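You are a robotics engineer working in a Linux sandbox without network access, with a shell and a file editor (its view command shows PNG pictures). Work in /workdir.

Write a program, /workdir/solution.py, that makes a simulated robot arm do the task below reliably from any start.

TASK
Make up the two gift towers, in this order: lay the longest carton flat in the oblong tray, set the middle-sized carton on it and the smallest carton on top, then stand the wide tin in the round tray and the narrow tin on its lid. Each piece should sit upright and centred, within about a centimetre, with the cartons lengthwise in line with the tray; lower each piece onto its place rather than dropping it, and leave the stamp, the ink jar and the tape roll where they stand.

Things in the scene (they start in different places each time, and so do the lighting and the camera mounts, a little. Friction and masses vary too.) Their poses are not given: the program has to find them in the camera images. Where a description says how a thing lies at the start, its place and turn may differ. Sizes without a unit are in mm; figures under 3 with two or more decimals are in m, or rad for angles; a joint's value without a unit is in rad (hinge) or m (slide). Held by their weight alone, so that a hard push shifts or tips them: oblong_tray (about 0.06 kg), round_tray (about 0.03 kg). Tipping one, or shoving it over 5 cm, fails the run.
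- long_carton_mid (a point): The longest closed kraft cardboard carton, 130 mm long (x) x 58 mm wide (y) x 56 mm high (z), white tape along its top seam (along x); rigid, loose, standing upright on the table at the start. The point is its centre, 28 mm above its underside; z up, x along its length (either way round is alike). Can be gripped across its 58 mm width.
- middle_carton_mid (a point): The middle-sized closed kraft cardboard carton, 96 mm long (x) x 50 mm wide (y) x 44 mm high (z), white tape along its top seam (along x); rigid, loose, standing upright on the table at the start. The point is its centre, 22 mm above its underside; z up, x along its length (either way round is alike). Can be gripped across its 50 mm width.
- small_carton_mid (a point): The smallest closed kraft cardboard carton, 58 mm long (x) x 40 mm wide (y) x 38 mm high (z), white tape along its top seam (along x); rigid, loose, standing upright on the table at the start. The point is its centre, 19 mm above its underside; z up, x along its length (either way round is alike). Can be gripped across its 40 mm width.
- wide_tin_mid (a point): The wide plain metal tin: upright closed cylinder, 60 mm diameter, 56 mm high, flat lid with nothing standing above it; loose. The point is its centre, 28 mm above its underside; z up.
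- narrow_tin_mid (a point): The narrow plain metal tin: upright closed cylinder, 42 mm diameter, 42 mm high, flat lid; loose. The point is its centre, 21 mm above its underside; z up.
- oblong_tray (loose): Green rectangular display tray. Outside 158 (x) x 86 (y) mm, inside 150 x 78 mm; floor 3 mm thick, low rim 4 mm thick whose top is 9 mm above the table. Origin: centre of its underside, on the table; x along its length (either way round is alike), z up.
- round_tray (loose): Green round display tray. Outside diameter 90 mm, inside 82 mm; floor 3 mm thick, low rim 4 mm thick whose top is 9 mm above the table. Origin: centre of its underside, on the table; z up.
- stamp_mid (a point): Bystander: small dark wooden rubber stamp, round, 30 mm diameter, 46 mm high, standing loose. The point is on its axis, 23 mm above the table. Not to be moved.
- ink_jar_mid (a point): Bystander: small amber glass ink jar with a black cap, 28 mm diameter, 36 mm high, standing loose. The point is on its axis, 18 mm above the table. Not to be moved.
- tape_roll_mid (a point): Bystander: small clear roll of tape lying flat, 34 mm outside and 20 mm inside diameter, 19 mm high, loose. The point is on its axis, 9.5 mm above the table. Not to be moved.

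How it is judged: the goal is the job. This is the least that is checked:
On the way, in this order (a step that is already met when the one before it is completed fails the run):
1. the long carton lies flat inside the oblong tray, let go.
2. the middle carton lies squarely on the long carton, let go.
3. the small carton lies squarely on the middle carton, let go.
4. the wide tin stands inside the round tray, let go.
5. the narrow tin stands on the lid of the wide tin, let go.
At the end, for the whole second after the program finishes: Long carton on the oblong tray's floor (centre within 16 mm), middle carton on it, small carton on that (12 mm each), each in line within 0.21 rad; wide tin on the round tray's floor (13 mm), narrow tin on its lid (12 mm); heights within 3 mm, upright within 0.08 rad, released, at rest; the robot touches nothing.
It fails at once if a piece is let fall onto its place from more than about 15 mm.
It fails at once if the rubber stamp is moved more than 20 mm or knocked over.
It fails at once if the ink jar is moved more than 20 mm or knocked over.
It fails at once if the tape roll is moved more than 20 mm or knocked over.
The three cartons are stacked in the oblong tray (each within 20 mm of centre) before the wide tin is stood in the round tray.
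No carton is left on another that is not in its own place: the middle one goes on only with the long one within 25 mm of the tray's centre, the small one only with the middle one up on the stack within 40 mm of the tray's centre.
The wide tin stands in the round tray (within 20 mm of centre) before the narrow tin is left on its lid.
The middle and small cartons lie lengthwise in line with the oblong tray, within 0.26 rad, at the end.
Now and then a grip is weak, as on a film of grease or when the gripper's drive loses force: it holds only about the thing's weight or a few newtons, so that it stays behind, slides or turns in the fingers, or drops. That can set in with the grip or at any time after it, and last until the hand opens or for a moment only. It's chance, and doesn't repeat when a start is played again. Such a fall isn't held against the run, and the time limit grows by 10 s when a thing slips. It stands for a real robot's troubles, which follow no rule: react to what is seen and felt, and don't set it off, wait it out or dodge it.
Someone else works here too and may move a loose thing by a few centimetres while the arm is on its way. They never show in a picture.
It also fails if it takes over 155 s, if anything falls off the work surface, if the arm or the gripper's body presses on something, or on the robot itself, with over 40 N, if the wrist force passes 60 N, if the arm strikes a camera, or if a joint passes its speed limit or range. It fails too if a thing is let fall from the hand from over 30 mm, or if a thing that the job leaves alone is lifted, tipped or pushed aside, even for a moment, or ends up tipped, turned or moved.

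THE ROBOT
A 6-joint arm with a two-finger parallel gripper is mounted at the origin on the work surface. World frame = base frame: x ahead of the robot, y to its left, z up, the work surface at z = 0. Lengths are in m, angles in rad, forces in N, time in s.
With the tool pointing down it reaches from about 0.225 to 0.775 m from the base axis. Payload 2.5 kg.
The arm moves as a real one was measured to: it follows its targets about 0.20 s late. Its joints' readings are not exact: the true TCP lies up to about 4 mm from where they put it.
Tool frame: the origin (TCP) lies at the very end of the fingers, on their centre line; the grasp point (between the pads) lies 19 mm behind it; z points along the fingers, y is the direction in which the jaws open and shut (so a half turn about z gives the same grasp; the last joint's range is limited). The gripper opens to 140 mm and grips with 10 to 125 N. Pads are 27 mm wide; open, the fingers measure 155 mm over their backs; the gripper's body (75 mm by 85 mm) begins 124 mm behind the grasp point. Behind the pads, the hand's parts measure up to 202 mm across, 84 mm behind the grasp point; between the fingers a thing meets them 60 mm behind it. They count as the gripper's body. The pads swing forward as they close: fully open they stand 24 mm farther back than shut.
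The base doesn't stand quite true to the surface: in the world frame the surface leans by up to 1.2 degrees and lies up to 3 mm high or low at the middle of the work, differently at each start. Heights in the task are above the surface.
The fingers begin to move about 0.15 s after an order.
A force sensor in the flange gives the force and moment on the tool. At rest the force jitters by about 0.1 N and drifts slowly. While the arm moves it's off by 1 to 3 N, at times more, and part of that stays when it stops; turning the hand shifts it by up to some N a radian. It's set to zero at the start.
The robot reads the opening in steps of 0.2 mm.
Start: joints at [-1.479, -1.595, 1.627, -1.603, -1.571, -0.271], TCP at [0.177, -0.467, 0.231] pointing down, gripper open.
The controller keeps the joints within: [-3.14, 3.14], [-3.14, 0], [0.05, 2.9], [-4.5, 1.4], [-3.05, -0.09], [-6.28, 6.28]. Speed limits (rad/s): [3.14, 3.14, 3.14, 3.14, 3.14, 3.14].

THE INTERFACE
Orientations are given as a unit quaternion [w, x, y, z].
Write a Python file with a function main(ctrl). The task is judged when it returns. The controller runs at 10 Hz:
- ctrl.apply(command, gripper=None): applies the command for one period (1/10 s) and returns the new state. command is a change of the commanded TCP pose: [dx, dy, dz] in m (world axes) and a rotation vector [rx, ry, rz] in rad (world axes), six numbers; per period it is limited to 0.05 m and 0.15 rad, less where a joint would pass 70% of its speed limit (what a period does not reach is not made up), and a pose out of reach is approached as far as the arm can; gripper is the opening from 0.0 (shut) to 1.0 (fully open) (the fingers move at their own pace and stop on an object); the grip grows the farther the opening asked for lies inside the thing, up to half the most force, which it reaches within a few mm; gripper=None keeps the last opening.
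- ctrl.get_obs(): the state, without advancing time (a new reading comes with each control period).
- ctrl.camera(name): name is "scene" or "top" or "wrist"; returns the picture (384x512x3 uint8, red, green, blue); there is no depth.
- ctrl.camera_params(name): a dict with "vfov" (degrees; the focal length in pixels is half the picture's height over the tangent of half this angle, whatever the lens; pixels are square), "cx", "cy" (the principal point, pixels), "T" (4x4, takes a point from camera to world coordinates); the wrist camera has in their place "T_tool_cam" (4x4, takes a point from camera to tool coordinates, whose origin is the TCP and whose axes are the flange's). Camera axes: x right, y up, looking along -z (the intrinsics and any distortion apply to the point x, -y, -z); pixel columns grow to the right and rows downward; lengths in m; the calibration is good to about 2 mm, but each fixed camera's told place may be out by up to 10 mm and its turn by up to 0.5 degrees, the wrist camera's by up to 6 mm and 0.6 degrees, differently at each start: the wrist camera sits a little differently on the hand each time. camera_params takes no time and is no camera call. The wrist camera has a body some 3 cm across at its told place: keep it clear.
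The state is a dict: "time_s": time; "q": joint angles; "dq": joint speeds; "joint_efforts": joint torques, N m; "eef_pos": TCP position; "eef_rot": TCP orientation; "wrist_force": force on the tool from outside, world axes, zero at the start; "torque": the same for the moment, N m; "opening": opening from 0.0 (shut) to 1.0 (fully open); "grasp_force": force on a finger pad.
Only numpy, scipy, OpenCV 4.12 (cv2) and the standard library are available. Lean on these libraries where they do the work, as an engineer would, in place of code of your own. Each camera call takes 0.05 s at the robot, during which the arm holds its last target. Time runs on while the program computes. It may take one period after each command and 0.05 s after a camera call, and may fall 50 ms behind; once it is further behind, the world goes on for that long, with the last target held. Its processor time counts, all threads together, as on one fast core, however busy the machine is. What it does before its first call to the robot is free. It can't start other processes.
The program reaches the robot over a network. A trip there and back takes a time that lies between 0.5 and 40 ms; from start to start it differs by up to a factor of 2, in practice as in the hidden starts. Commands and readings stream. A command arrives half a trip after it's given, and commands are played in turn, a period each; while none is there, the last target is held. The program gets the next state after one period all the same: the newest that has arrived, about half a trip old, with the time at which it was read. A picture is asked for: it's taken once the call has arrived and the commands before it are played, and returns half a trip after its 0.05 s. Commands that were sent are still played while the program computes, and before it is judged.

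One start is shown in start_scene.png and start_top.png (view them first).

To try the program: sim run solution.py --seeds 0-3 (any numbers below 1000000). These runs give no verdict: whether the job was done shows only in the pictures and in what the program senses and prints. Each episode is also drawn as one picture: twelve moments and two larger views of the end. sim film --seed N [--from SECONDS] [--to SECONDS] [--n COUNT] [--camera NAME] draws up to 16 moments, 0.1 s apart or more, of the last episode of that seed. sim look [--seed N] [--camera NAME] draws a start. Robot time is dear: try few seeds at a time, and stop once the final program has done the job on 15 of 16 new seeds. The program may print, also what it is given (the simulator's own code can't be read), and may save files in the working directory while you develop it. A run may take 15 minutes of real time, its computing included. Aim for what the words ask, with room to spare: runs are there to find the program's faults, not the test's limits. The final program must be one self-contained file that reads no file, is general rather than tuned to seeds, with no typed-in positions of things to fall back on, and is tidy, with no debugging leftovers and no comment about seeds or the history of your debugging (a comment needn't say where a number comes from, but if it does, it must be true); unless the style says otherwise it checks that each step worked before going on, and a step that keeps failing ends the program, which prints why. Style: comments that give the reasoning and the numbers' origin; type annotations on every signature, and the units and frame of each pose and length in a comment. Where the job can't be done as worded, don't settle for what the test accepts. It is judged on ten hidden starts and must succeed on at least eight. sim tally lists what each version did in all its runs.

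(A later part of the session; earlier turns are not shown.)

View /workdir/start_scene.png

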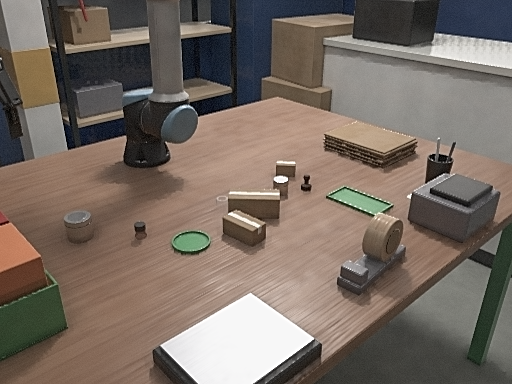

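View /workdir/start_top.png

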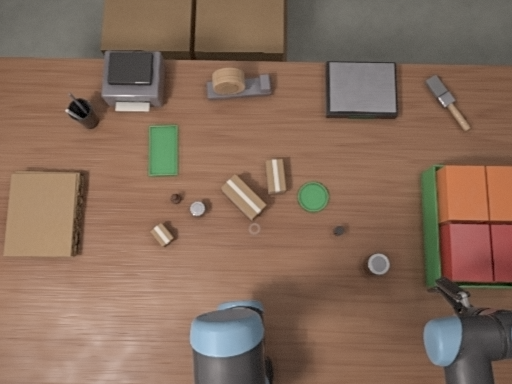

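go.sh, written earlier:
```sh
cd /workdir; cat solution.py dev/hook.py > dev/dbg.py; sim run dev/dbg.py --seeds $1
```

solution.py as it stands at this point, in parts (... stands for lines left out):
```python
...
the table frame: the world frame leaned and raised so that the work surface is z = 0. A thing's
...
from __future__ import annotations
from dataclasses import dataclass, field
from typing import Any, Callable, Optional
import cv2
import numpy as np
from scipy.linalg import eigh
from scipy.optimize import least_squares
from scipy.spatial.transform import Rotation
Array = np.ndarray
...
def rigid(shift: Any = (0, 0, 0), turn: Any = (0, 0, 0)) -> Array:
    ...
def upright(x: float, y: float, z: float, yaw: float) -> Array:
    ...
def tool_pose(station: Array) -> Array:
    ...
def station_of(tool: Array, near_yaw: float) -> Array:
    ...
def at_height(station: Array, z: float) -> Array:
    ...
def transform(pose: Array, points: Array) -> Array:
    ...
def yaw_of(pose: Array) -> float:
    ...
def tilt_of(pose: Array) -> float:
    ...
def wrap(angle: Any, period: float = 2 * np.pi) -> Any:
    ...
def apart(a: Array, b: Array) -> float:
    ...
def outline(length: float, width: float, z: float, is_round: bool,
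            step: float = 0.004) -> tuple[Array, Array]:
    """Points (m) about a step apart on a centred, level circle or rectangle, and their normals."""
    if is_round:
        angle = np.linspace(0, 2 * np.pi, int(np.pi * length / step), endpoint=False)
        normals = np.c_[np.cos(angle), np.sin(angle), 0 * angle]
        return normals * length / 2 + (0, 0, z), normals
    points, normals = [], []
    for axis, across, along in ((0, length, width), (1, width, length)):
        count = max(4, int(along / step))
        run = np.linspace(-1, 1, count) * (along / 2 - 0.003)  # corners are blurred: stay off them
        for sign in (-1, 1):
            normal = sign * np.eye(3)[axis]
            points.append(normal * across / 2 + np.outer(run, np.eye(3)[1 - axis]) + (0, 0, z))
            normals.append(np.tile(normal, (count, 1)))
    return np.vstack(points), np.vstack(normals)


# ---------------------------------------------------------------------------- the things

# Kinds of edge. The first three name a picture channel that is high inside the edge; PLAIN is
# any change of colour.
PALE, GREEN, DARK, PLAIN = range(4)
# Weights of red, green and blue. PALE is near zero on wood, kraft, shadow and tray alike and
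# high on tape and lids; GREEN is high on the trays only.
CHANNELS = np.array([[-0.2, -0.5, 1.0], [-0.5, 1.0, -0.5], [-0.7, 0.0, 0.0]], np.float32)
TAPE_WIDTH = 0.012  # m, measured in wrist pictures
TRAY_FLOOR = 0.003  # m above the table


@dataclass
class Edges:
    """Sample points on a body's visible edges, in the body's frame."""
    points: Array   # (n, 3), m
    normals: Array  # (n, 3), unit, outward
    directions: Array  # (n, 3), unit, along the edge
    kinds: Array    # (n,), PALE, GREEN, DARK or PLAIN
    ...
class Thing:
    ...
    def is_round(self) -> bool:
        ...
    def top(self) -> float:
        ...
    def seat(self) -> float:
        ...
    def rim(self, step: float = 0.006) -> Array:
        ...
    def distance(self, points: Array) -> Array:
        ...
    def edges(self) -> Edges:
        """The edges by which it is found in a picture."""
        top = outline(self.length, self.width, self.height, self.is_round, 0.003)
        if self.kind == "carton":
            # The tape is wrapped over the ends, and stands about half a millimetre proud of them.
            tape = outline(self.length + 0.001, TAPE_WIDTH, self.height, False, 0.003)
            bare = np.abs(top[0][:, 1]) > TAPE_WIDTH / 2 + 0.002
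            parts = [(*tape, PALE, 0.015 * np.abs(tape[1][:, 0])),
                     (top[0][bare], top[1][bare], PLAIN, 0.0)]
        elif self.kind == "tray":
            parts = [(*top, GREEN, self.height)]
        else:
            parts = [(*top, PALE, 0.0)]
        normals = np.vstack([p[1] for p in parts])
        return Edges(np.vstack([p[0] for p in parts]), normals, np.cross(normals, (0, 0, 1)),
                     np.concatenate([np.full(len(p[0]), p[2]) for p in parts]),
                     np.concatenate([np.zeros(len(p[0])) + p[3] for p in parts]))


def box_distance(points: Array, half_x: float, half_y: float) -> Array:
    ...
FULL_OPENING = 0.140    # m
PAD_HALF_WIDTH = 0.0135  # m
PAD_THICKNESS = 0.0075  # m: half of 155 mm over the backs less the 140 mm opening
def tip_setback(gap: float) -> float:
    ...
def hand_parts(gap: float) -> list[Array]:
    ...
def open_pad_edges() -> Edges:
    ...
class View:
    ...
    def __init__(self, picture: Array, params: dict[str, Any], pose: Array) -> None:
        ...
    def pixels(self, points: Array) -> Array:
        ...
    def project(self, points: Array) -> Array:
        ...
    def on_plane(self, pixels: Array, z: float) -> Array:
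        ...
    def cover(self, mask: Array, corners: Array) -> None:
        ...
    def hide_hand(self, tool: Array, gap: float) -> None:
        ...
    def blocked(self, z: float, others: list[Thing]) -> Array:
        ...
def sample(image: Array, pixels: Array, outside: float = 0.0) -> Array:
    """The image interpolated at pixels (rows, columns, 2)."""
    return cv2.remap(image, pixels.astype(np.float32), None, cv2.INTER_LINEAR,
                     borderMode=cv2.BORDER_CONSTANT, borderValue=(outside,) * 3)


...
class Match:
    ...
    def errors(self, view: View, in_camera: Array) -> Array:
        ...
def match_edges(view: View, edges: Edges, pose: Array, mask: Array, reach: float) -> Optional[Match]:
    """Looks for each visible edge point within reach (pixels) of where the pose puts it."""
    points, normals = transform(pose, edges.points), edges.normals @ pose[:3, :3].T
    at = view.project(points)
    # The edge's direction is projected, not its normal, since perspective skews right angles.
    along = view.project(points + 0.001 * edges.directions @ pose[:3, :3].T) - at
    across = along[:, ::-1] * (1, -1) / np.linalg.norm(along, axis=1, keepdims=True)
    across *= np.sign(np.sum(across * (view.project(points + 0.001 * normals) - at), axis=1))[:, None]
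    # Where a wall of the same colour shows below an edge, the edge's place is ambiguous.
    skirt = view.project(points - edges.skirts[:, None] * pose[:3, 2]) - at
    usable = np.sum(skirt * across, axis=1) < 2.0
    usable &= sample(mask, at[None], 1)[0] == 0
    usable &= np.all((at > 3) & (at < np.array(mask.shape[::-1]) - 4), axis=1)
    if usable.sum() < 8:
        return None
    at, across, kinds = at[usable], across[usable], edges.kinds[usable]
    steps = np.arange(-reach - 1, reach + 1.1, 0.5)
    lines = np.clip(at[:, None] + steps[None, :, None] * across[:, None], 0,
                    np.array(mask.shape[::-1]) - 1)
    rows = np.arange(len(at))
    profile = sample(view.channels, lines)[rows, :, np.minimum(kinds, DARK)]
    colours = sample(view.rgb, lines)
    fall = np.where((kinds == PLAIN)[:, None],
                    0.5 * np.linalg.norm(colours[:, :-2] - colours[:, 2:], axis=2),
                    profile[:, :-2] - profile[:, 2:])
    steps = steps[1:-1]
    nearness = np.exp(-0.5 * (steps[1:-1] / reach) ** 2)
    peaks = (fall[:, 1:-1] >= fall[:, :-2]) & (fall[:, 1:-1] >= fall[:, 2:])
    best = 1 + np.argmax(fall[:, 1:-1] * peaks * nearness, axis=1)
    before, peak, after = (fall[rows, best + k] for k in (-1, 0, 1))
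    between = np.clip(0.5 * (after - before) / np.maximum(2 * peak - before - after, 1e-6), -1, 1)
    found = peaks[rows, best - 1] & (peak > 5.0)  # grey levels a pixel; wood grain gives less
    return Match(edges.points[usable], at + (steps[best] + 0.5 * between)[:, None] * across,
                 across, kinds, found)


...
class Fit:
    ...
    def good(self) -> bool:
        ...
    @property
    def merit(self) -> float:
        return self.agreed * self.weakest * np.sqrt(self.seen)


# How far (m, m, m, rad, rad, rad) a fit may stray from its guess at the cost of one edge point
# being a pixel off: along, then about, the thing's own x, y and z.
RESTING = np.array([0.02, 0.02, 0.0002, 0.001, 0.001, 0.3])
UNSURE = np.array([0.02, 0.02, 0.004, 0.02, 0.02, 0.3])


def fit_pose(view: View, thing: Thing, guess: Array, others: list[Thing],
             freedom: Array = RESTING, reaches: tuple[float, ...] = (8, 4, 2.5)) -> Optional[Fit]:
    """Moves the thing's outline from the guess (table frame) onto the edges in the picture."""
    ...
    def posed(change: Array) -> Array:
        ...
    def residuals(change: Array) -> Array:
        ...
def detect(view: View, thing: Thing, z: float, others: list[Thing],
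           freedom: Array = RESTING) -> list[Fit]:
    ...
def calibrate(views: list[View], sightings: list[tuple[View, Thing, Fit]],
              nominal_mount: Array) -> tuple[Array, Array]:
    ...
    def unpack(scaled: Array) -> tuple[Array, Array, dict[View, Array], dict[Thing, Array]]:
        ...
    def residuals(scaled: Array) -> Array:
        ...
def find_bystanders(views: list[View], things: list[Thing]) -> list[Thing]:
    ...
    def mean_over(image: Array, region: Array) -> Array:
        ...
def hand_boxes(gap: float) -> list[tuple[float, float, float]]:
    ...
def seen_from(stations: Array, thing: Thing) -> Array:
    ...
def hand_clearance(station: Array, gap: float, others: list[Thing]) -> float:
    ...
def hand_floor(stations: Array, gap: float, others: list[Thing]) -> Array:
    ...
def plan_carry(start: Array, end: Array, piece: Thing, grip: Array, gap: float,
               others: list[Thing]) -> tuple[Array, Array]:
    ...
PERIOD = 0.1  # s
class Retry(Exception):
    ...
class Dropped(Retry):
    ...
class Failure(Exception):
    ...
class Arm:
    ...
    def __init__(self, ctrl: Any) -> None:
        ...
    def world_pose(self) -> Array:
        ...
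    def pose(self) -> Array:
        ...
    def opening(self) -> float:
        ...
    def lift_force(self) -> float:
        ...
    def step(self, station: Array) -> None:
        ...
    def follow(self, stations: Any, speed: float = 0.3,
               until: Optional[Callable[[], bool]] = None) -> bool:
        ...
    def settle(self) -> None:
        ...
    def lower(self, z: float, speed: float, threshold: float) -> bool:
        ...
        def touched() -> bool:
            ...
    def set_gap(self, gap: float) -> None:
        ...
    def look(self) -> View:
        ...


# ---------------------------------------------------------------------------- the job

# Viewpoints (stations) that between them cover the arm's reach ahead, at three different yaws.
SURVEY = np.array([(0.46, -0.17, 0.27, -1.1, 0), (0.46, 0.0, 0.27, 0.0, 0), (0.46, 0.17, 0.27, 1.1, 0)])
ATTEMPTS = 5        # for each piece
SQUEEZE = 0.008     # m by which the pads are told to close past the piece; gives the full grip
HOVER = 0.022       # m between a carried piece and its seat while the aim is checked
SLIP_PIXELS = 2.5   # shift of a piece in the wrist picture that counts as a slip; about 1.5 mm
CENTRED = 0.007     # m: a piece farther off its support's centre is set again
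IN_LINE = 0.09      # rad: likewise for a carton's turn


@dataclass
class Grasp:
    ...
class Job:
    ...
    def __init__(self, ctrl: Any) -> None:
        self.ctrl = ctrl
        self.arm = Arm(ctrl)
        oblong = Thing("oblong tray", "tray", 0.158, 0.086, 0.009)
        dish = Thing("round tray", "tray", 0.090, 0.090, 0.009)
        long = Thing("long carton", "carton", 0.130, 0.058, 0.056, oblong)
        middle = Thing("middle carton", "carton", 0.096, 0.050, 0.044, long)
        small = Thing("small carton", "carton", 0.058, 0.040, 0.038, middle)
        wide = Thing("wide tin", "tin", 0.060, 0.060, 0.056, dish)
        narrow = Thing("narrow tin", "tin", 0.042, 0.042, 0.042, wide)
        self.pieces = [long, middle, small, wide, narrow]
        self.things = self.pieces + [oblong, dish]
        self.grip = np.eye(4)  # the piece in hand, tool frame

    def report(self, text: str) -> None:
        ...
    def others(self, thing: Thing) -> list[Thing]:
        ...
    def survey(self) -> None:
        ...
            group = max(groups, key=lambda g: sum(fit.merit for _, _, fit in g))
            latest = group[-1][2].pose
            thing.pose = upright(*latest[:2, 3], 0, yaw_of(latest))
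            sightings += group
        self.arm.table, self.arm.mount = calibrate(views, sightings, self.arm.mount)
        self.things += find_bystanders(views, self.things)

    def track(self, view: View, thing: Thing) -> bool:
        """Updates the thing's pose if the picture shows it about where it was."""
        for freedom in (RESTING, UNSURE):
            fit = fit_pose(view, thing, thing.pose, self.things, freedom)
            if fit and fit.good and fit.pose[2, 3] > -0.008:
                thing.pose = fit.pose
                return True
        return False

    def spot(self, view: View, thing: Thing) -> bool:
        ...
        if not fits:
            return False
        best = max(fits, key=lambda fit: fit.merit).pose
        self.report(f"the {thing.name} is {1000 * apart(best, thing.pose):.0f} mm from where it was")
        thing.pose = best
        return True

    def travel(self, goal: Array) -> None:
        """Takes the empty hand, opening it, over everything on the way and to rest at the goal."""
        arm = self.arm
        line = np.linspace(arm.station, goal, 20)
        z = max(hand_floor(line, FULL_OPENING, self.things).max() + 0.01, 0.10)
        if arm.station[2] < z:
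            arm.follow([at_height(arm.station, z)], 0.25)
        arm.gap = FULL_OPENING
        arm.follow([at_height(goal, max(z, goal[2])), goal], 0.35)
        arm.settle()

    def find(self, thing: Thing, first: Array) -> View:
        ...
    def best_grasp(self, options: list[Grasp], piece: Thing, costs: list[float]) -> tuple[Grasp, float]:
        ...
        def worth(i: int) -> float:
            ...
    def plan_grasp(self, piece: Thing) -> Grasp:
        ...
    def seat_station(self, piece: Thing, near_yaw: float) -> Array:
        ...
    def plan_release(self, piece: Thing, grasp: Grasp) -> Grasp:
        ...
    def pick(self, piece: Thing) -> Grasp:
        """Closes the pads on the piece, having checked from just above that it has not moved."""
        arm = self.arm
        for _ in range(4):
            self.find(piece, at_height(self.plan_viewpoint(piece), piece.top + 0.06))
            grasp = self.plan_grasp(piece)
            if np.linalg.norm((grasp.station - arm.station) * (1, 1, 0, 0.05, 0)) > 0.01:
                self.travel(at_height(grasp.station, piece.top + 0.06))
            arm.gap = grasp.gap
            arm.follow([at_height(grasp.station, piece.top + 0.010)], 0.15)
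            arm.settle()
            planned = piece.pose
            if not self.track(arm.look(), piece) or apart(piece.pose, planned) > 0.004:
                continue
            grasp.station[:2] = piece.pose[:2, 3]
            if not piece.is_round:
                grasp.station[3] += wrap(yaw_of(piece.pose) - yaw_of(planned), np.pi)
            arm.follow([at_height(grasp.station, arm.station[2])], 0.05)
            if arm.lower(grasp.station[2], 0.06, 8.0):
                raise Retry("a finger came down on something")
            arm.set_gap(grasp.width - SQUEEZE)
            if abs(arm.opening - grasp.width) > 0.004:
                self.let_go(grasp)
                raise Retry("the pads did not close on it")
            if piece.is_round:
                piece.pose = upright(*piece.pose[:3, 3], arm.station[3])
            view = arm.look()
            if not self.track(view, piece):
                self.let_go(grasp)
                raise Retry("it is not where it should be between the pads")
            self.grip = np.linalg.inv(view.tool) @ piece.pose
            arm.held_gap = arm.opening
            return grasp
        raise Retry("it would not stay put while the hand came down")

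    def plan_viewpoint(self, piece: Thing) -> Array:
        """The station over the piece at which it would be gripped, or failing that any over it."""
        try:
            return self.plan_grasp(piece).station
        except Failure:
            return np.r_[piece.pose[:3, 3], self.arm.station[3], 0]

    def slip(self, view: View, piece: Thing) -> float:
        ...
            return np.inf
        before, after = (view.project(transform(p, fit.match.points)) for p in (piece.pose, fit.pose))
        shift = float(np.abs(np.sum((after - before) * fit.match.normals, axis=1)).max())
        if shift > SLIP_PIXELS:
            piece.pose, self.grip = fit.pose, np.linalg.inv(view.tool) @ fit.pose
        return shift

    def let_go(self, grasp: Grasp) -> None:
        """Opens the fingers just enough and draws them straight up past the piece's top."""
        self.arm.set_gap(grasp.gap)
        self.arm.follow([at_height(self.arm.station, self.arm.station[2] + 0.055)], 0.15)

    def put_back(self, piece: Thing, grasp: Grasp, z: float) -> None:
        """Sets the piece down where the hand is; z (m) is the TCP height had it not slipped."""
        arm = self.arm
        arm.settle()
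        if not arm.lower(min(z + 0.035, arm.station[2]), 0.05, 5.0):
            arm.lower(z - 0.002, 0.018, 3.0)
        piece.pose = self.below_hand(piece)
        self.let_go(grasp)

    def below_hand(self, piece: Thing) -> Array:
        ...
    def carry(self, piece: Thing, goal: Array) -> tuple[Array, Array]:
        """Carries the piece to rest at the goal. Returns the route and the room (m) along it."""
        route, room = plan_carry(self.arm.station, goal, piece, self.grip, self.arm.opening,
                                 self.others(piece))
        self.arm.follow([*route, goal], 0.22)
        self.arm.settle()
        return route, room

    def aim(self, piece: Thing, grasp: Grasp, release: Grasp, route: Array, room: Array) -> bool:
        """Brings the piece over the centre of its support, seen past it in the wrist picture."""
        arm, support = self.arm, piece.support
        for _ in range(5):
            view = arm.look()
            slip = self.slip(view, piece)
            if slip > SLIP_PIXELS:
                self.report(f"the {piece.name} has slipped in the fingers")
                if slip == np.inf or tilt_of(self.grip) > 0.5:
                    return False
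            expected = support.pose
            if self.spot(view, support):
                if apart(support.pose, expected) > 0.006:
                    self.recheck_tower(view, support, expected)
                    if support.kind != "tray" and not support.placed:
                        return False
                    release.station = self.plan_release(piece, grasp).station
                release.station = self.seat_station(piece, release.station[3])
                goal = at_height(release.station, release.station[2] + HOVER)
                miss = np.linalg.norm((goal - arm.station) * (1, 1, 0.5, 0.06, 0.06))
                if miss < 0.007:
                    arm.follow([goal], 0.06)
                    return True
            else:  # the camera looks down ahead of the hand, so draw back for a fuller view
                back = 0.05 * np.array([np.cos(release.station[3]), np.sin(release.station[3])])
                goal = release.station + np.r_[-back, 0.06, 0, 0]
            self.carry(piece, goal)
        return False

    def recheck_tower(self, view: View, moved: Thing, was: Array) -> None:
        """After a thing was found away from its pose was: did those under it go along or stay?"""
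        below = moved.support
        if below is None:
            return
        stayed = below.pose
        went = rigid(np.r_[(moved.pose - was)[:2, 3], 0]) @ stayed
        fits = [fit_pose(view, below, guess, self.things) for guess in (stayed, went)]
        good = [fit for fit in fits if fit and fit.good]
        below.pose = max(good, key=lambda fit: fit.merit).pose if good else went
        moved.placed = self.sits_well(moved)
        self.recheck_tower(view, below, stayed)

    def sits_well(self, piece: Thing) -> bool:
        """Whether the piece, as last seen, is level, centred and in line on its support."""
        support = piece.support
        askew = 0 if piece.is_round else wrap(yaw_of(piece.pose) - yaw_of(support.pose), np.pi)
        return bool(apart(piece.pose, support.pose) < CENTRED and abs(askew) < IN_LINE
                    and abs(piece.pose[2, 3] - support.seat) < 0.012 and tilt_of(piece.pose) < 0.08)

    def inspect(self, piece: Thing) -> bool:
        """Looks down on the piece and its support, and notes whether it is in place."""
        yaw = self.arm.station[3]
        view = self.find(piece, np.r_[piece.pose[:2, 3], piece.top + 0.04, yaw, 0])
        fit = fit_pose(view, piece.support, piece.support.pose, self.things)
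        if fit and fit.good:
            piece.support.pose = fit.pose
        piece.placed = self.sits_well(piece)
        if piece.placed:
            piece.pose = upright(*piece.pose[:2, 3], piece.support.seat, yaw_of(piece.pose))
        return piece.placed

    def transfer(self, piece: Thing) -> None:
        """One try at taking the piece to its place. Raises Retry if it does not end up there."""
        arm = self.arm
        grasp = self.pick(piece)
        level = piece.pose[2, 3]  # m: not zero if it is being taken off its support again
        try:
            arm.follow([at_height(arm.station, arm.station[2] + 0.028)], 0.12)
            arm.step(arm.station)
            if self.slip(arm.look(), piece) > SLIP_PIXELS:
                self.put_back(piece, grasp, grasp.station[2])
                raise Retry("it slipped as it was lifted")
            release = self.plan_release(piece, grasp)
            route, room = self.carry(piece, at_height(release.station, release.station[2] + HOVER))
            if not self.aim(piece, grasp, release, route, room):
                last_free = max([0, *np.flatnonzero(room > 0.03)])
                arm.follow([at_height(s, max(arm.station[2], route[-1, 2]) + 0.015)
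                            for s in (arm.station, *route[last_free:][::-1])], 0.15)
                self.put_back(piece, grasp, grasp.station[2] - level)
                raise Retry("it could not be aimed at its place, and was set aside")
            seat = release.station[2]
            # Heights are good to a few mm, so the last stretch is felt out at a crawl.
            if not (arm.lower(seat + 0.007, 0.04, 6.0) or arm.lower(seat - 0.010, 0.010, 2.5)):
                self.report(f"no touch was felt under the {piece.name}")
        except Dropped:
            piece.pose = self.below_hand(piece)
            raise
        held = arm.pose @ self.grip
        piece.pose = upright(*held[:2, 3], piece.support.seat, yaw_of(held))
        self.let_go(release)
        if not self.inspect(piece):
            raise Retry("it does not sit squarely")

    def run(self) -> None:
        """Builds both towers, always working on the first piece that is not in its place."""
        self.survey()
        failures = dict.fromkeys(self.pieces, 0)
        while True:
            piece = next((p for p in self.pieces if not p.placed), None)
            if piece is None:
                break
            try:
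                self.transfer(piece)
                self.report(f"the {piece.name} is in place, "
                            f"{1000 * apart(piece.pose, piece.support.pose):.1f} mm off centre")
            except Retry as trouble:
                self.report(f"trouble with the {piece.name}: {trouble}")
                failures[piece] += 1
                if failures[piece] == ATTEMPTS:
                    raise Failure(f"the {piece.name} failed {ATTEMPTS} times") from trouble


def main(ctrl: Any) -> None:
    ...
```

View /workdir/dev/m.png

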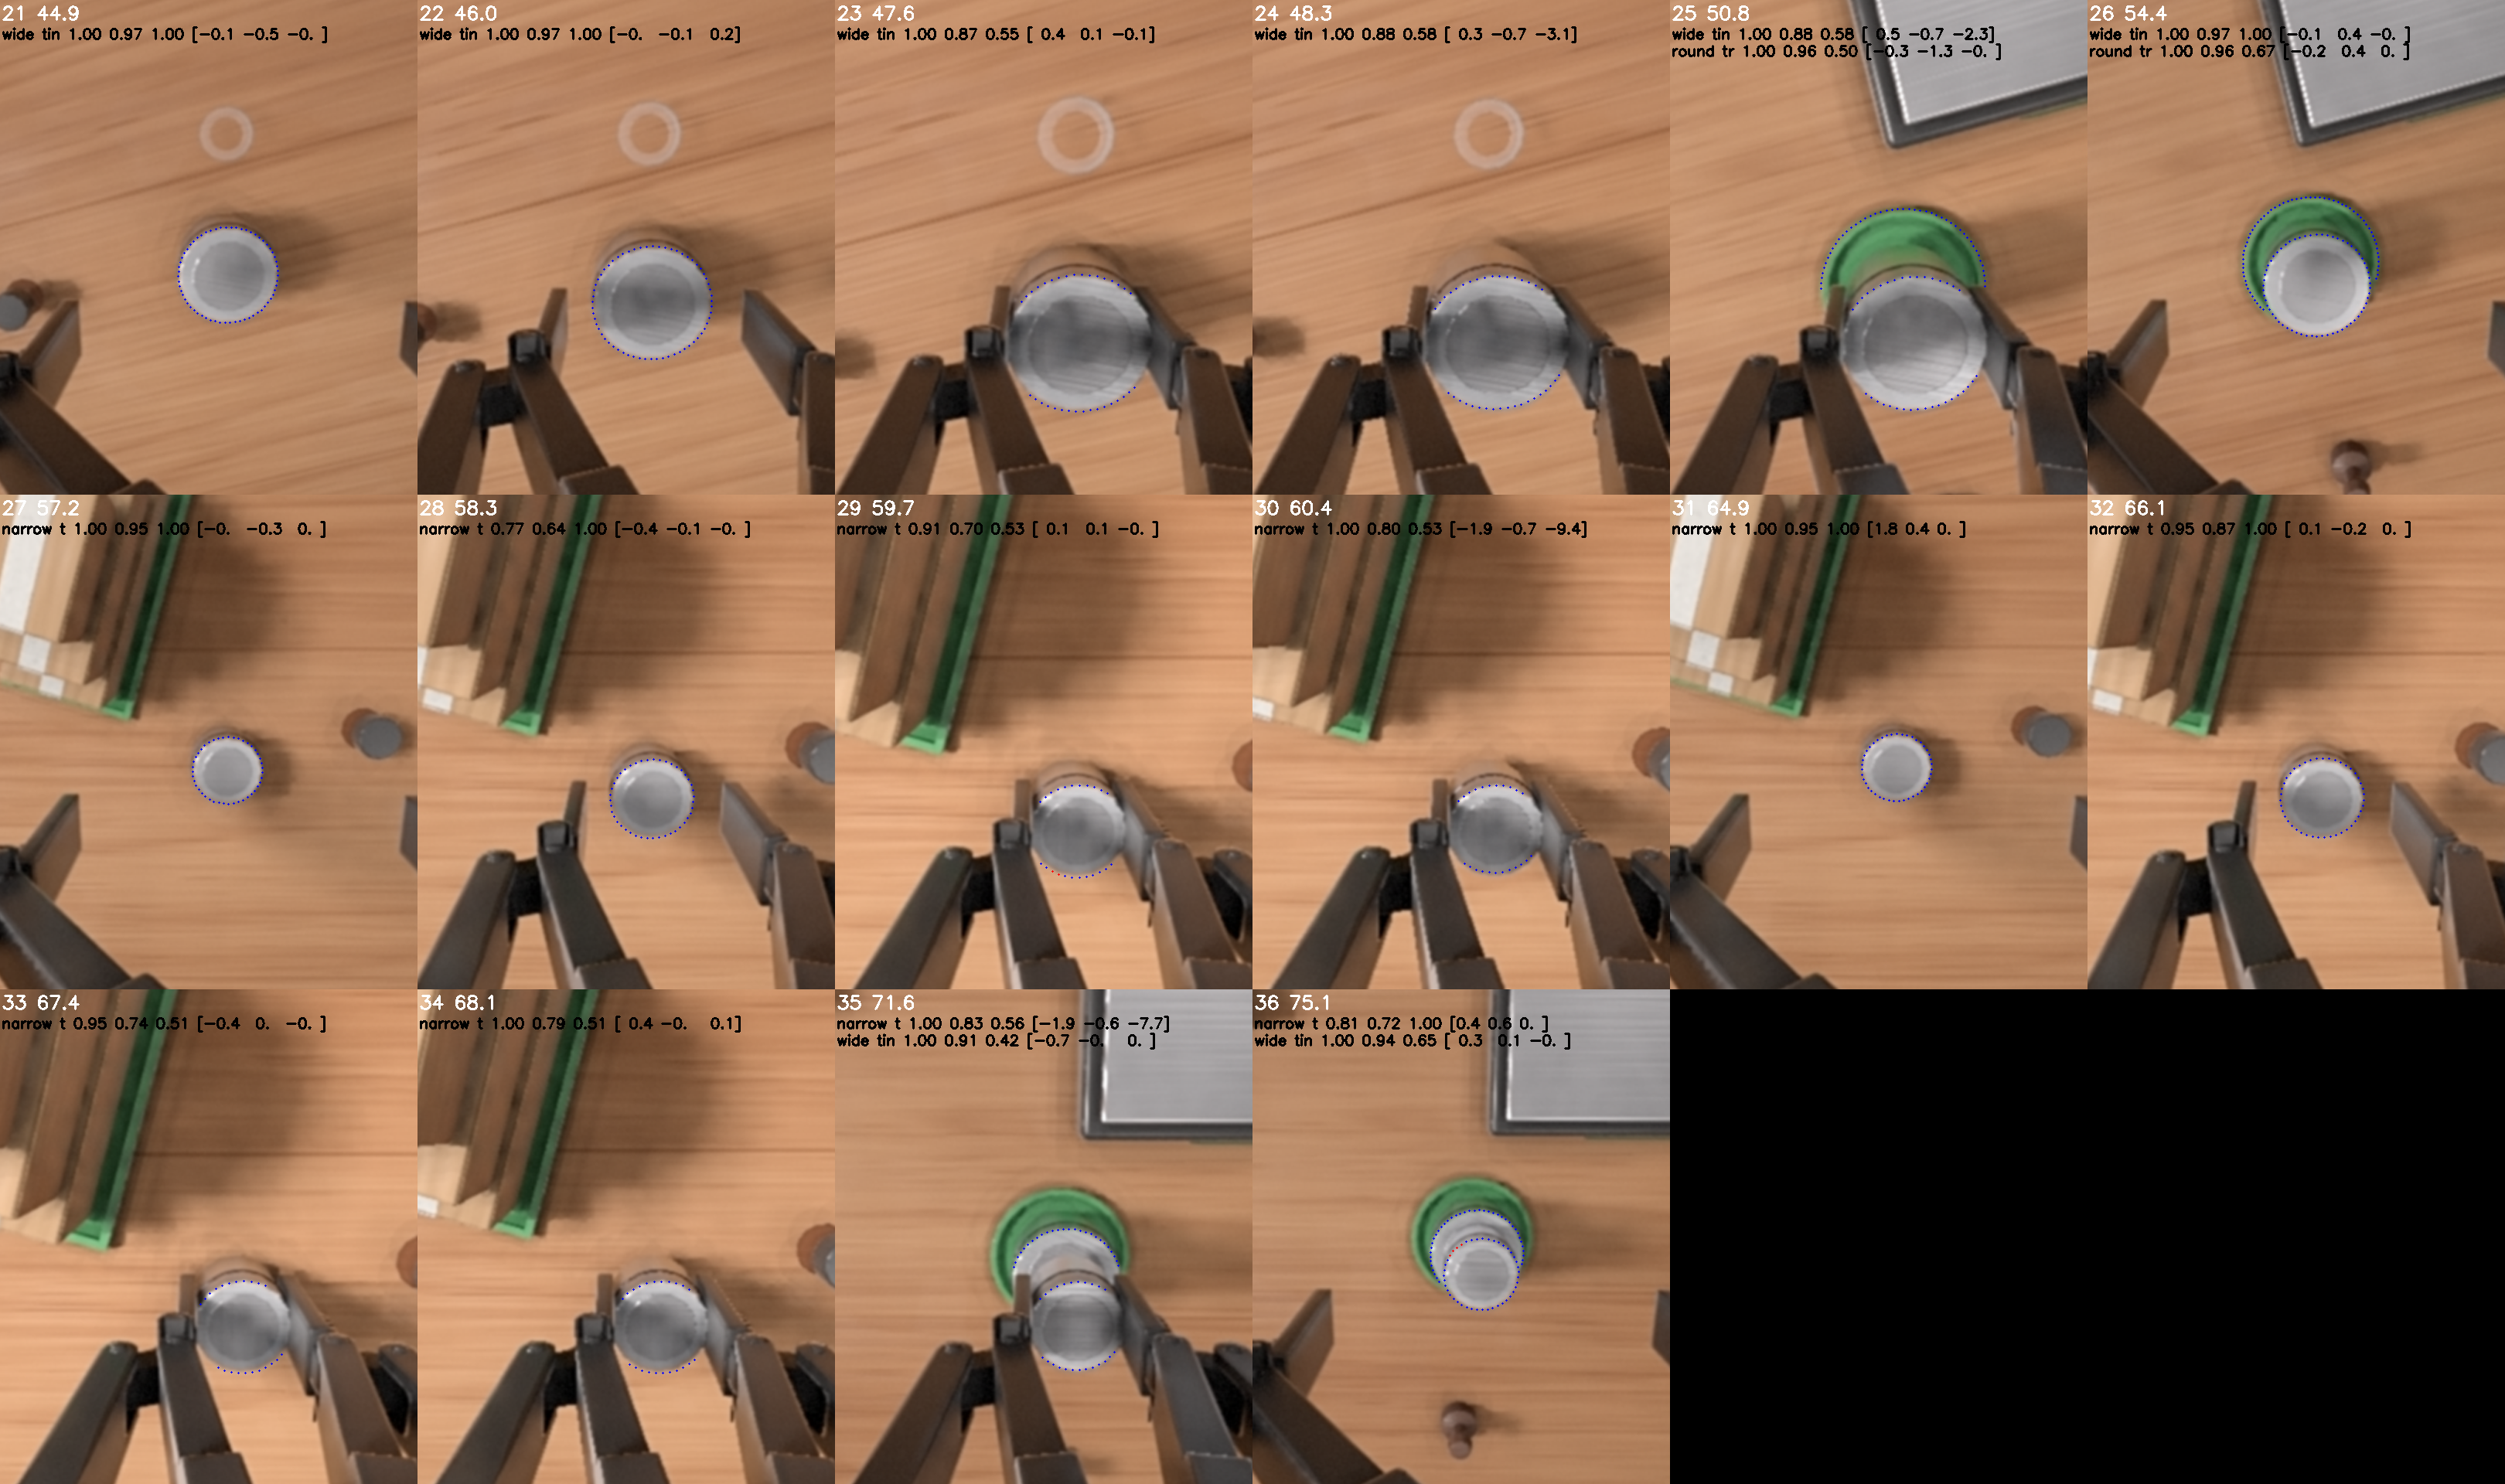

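```bash
cd /workdir; cat > dev/t3.py <<'E'
import pickle,numpy as np
np.set_printoptions(precision=0,suppress=True,linewidth=200)
L=pickle.load(open('dev/r_20294008.pkl','rb'))
for i in (28,29,30,35):
    f=[x for x in L['fits'] if x[0]==i][0]; px=f[7]; p=px[np.argmax(px[:,1])]; x,y=np.round(p).astype(int)
    c=L['views'][i]['rgb'][y-7:y+8,x].astype(float); print(i,p); print(c.T); print(np.diff(c@[-.2,-.5,1])); print(np.diff(c@[-1,0,1]))
E
python3 dev/t3.py
```

```text
28 [282. 252.]
[[124. 131. 135. 137. 141. 150. 170. 188. 196. 199. 201. 203. 203. 204. 204.]
 [122. 129. 132. 131. 130. 132. 143. 152. 153. 152. 152. 153. 152. 153. 153.]
 [124. 130. 133. 130. 125. 121. 124. 126. 123. 118. 116. 115. 114. 115. 115.]]
[ 1.  1. -3. -5. -7. -6. -6. -5. -5. -2. -2. -0.  0.  0.]
[ -1.  -1.  -5.  -9. -13. -17. -16. -11.  -8.  -4.  -3.  -1.   0.   0.]
29 [288. 277.]
[[138. 142. 145. 150. 157. 169. 191. 207. 212. 214. 217. 219. 221. 222. 221.]
 [136. 138. 140. 140. 141. 145. 157. 166. 165. 164. 164. 166. 168. 168. 167.]
 [136. 139. 138. 136. 132. 129. 135. 136. 130. 125. 124. 125. 127. 127. 125.]]
[ 1. -3. -3. -6. -7. -4. -7. -6. -5. -2. -0.  1. -0. -1.]
[ -1.  -4.  -7. -11. -15. -16. -15. -11.  -7.  -4.  -1.   0.  -1.  -1.]
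30 [287. 274.]
[[115. 117. 126. 134. 137. 140. 143. 148. 160. 181. 198. 205. 207. 208. 210.]
 [113. 115. 123. 131. 133. 134. 134. 133. 136. 147. 155. 156. 154. 153. 154.]
 [115. 116. 124. 132. 133. 133. 130. 125. 121. 125. 126. 120. 116. 114. 114.]]
[-0.  2.  2. -1. -1. -4. -6. -8. -6. -6. -8. -3. -2. -1.]
[ -1.  -1.   0.  -2.  -3.  -6. -10. -16. -17. -16. -13.  -6.  -3.  -2.]
35 [283. 276.]
[[154. 169. 184. 191. 199. 206. 201. 181. 170. 174. 179. 183. 184. 182. 180.]
 [151. 167. 181. 188. 194. 197. 186. 158. 138. 134. 134. 134. 134. 131. 129.]
 [153. 168. 182. 189. 193. 194. 179. 144. 118. 107. 102. 100.  98.  95.  93.]]
[  4.   4.   2.  -1.  -2.  -8. -17. -14. -10.  -6.  -3.  -2.  -1.  -1.]
[  0.  -1.   0.  -4.  -6. -10. -15. -15. -15. -10.  -6.  -3.  -1.   0.]
```

```bash
cd /workdir; cat > dev/ed.py <<'E'
s=open('/workdir/solution.py').read()
def rep(a,b):
    global s
    assert s.count(a)==1,(s.count(a),a)
    s=s.replace(a,b)
def between(a,b,new):
    global s
    i=s.index(a); j=s.index(b,i); s=s[:i]+new+s[j:]
def save(): open('/workdir/solution.py','w').write(s)
E
cat > dev/e1.py <<'E'
from ed import *
between("# Kinds of edge.","TAPE_WIDTH",'''# Kinds of edge. The first four name a picture channel that is high inside the edge; PLAIN is any
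# change of colour.
PALE, GREY, GREEN, DARK, PLAIN = range(5)
# Weights of red, green and blue. PALE is near zero on wood, kraft, shadow and tray alike and high
# on tape and lids. GREY ignores brightness, since a lid may mirror a lamp or the black hand.
CHANNELS = np.array([[-0.2, -0.5, 1.0], [-0.4, -0.6, 1.0], [-0.5, 1.0, -0.5], [-0.7, 0.0, 0.0]],
                    np.float32)
''')
rep("parts = [(*top, PALE, 0.0)]","parts = [(*top, GREY, 0.0)]")
rep("# (n,), PALE, GREEN, DARK or PLAIN","# (n,), kinds of edge")
rep("borderValue=(outside,) * 3","borderValue=(outside,) * 4")
rep("(peak > 5.0)  # grey levels a pixel; wood grain gives less","(peak > 3.5)  # levels a pixel: above the pictures' noise")
rep("RESTING = np.array([0.02, 0.02, 0.0002,","RESTING = np.array([0.02, 0.02, 0.0006,")
between("    def track(","    def travel(",'''    def fit_resting(self, view: View, thing: Thing, guess: Array,
                    reaches: tuple[float, ...] = (8, 4, 2.5)) -> Optional[Fit]:
        """A good fit near the guess, with the thing level on the table or on its support."""
        support = thing.support
        on_support = (support is not None and apart(guess, support.pose) < support.length / 2
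                      and guess[2, 3] > support.seat / 2 - 0.01)
        level = support.seat if on_support else 0.0
        fit = fit_pose(view, thing, upright(*guess[:2, 3], level, yaw_of(guess)), self.things,
                       RESTING, reaches)
        if not (fit and fit.good):
            return None
        fit.pose = upright(*fit.pose[:2, 3], level, yaw_of(fit.pose))
        return fit

    def track(self, view: View, thing: Thing) -> bool:
        """Updates the thing's pose if the picture shows it about where it was."""
        fit = self.fit_resting(view, thing, thing.pose)
        if fit is None and thing.support:  # it may be leaning on a rim
            fit = fit_pose(view, thing, thing.pose, self.things, UNSURE)
        if not (fit and fit.good and fit.pose[2, 3] > -0.008):
            return False
        thing.pose = fit.pose
        return True

    def spot(self, view: View, thing: Thing, thorough: bool = True) -> bool:
        """Updates the thing's pose if the picture shows it anywhere, on the table or its support."""
        if self.track(view, thing):
            return True
        levels = [0.0] + ([thing.support.seat] if thing.support and thing.support.placed else [])
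        fits = [self.fit_resting(view, thing, fit.pose) or fit
                for z in levels for fit in detect(view, thing, z, [], UNSURE)]
        if thorough and not fits:  # partly hidden: try the outline up to 6 cm from where it was
            offsets = np.linspace(-0.06, 0.06, 7)
            tried = [self.fit_resting(view, thing, rigid((x, y, 0)) @ thing.pose, (14, 7, 4, 2.5))
                     for x in offsets for y in offsets if np.hypot(x, y) < 0.065]
            fits = [fit for fit in tried if fit and fit.agreed > 0.8 and fit.weakest > 0.55]
        # Seen at the wrong height, another piece of its kind can look the same.
        fits = [fit for fit in fits if fit.pose[2, 3] > -0.012 and not any(
            o.kind == thing.kind and apart(o.pose, fit.pose) < 0.03
            and abs(o.pose[2, 3] - fit.pose[2, 3]) < 0.025 for o in self.others(thing))]
        if not fits:
            return False
        best = max(fits, key=lambda fit: fit.merit).pose
        if apart(best, thing.pose) > 0.006:
            self.report(f"the {thing.name} is {1000 * apart(best, thing.pose):.0f} mm from where it was")
        thing.pose = best
        return True

    def refresh_neighbours(self, view: View, piece: Thing) -> None:
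        """Updates the loose pieces and empty trays round the piece, which may have been moved."""
        for other in self.others(piece):
            built_on = any(p.placed and p.support is other for p in self.pieces)
            if (other.kind != "bystander" and not other.placed and not built_on
                    and apart(other.pose, piece.pose) < 0.2):
                self.spot(view, other, thorough=False)

''')
rep('''            self.find(piece, at_height(self.plan_viewpoint(piece), piece.top + 0.06))
''','''            view = self.find(piece, at_height(self.plan_viewpoint(piece), piece.top + 0.06))
            self.refresh_neighbours(view, piece)
''')
between("            if piece.is_round:\n                piece.pose = upright(*piece.pose[:3, 3]","    def plan_viewpoint",'''            if not self.measure_grip(arm.look(), piece):
                self.let_go(grasp)
                raise Retry("it is not where it should be between the pads")
            arm.held_gap = arm.opening
            return grasp
        raise Retry("it would not stay put while the hand came down")

''')
between("    def slip(","    def let_go(",'''    def fit_held(self, view: View, piece: Thing, slide: float = 0.0) -> Optional[Fit]:
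        """A good fit of the piece in hand, starting slide (m) farther out than it last looked.

        The pads leave it free only to slide along them and to turn about the jaw axis.
        """
        jaw_axis = np.abs(self.grip[1, :3]) > 0.7  # which of the piece's own axes that is
        freedom = np.r_[np.where(jaw_axis, 0.001, 0.01), np.where(jaw_axis, 0.1, 0.003)]
        fit = fit_pose(view, piece, view.tool @ rigid((0, 0, slide)) @ self.grip_seen, [], freedom,
                       (16, 8, 4, 2.5) if slide else (5, 3, 2.5))
        return fit if fit and fit.good else None

    def measure_grip(self, view: View, piece: Thing) -> bool:
        """Notes how the piece, still standing, sits between the closed pads, if it is there."""
        self.track(view, piece)  # the pads have centred it
        if piece.is_round:
            piece.pose = upright(*piece.pose[:3, 3], self.arm.station[3])
        self.grip = self.grip_seen = np.linalg.inv(view.tool) @ piece.pose
        fit = self.fit_held(view, piece)
        if fit:
            self.grip_seen = np.linalg.inv(view.tool) @ fit.pose
        return fit is not None

    def slip(self, view: View, piece: Thing) -> float:
        """How far (pixels) the piece has shifted in the hand, infinite if it is not to be seen.

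        After a slip the grip is brought up to date.
        """
        fit = next(filter(None, (self.fit_held(view, piece, slide) for slide in (0, 0.008, 0.02))), None)
        shift = np.inf
        if fit:
            before, after = (view.project(transform(pose, fit.match.points))
                             for pose in (view.tool @ self.grip_seen, fit.pose))
            shift = float(np.abs(np.sum((after - before) * fit.match.normals, axis=1)).max())
            if shift > SLIP_PIXELS:
                seen = np.linalg.inv(view.tool) @ fit.pose
                self.grip, self.grip_seen = seen @ np.linalg.inv(self.grip_seen) @ self.grip, seen
        piece.pose = view.tool @ self.grip
        return shift

''')
rep('''        self.grip = np.eye(4)  # the piece in hand, tool frame
''','''        self.grip = np.eye(4)       # the piece in hand, tool frame
        self.grip_seen = np.eye(4)  # the same from its outline alone: comparing two cancels their bias
''')
rep('''        if not arm.lower(min(z + 0.035, arm.station[2]), 0.05, 5.0):
            arm.lower(z - 0.002, 0.018, 3.0)
''','''        # It may hang out of the fingers by as much as they overlapped it, which is 36 mm at most.
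        if not arm.lower(min(z + 0.042, arm.station[2]), 0.04, 6.0):
            arm.lower(z - 0.002, CRAWL, TOUCH)
''')
rep("arm.lower(seat - 0.010, 0.010, 2.5)","arm.lower(seat - 0.010, CRAWL, TOUCH)")
rep("SQUEEZE = 0.008 ","SQUEEZE = 0.010 ")
rep("SLIP_PIXELS = 2.5 ",'''CRAWL = 0.010       # m/s: the arm is stiff and lags, and met its support with 15 N at this speed
TOUCH = 2.5         # N: well above the force's jitter at a crawl
SLIP_PIXELS = 2.5 ''')
rep('''                    self.recheck_tower(view, support, expected)
                    if support.kind != "tray" and not support.placed:
                        return False
''','''                    self.recheck_tower(view, support, expected)
                    if support.placed and not self.sits_well(support):
                        support.placed = False
                        return False
''')
between("        fits = [fit_pose(view, below, guess","    def sits_well",'''        fits = [self.fit_resting(view, below, guess) for guess in (stayed, went)]
        best = max(filter(None, fits), key=lambda fit: fit.merit, default=None)
        below.pose = best.pose if best else stayed
        self.recheck_tower(view, below, stayed)

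''')
between("        yaw = self.arm.station[3]\n        view = self.find","    def transfer",'''        was = piece.pose
        view = self.find(piece, np.r_[was[:2, 3], piece.top + 0.04, self.arm.station[3], 0])
        self.recheck_tower(view, piece, was)
        piece.placed = self.sits_well(piece)
        return piece.placed

''')
rep('''        while True:
            piece = next((p for p in self.pieces if not p.placed), None)
            if piece is None:
                break
''','''        top_carton = self.pieces[2]  # looked at again last, as its tower has long been out of sight
        while not (all(p.placed for p in self.pieces) and self.inspect(top_carton)):
            piece = next(p for p in self.pieces if not p.placed)
''')
rep("release: Grasp, route: Array, room: Array) -> bool","release: Grasp) -> bool")
rep("self.aim(piece, grasp, release, route, room)","self.aim(piece, grasp, release)")
save()
E
cd dev; python3 e1.py; cd ..; time bash dev/go.sh 10-13
```

```text
seed 10: ran (89.12 s, 2.82 s of it while the program computed)
  peaks (forces smoothed over 0.04 s; joint_speed as a share of its limit): {'wrist_N': 18.56, 'joint_speed': 0.4}
  printed:
     16.9 s  the long carton is in place, 1.6 mm off centre
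     27.8 s  trouble with the middle carton: it slipped as it was lifted
     40.4 s  the middle carton is in place, 0.4 mm off centre
     52.4 s  the small carton is in place, 2.9 mm off centre
     60.8 s  the wide tin has slipped in the fingers
     64.6 s  the wide tin is in place, 1.5 mm off centre
     80.0 s  the narrow tin is 33 mm from where it was
     80.0 s  trouble with the narrow tin: it does not sit squarely
     87.7 s  giving up: there is no room for the fingers round the narrow tin
    slips [0.8, 1.8, 18.7, 0.2, 0.9, 0.1, 1.4, 0.2, 4.4, 0.2, 0.5]
    dev/r_20518988.pkl
seed 11: ran (87.43 s, 2.83 s of it while the program computed)
  peaks (forces smoothed over 0.04 s; joint_speed as a share of its limit): {'wrist_N': 25.52, 'joint_speed': 0.42}
  printed:
     13.4 s  the long carton has slipped in the fingers
     16.8 s  the long carton is in place, 2.4 mm off centre
     31.8 s  the middle carton is in place, 0.5 mm off centre
     41.6 s  the small carton is in place, 0.7 mm off centre
     52.5 s  the wide tin is in place, 0.6 mm off centre
     62.2 s  trouble with the narrow tin: it slipped as it was lifted
     78.5 s  the narrow tin is 30 mm from where it was
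     78.5 s  trouble with the narrow tin: it does not sit squarely
     86.0 s  giving up: there is no room for the fingers round the narrow tin
    slips [2.3, 5.0, 1.2, 1.2, 1.7, 1.5, 0.2, 0.5, 14.9, 0.6, 1.0]
    dev/r_20516961.pkl
seed 12: ran (82.93 s, 2.57 s of it while the program computed)
  peaks (forces smoothed over 0.04 s; joint_speed as a share of its limit): {'wrist_N': 22.63, 'joint_speed': 0.29}
  printed:
     18.1 s  the long carton is in place, 2.4 mm off centre
     32.6 s  the middle carton is in place, 1.6 mm off centre
     45.9 s  the small carton is in place, 0.3 mm off centre
     57.4 s  the wide tin is in place, 1.5 mm off centre
     73.7 s  the narrow tin is 30 mm from where it was
     73.7 s  trouble with the narrow tin: it does not sit squarely
     81.5 s  giving up: there is no room for the fingers round the narrow tin
    slips [1.0, 1.9, 0.2, 0.2, 0.3, 2.0, 0.2, 0.3, 0.2, 0.3]
    dev/r_20500121.pkl
seed 13: ran (77.49 s, 1.9 s of it while the program computed)
  peaks (forces smoothed over 0.04 s; joint_speed as a share of its limit): {'wrist_N': 16.92, 'joint_speed': 0.36}; upsets: ['long_carton was moved 32 mm at 1.2 s']
  printed:
     14.5 s  the long carton has slipped in the fingers
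     18.6 s  the long carton is in place, 1.2 mm off centre
     31.8 s  the middle carton is in place, 0.9 mm off centre
     43.5 s  the small carton is in place, 2.9 mm off centre
     54.2 s  the wide tin is in place, 0.1 mm off centre
     76.0 s  giving up: the narrow tin is not to be seen upright anywhere
    slips [0.5, 5.0, 0.2, 0.2, 0.1, 1.0, 0.2, 0.3, 0.3, 0.4]
    dev/r_20502823.pkl
seed 10 drawn, picture: /workdir/pics/film_9_10.png
seed 11 drawn, picture: /workdir/pics/film_9_11.png
seed 12 drawn, picture: /workdir/pics/film_9_12.png
seed 13 drawn, picture: /workdir/pics/film_9_13.png
4 run

real	1m19.211s
user	0m0.020s
sys	0m0.013s
```

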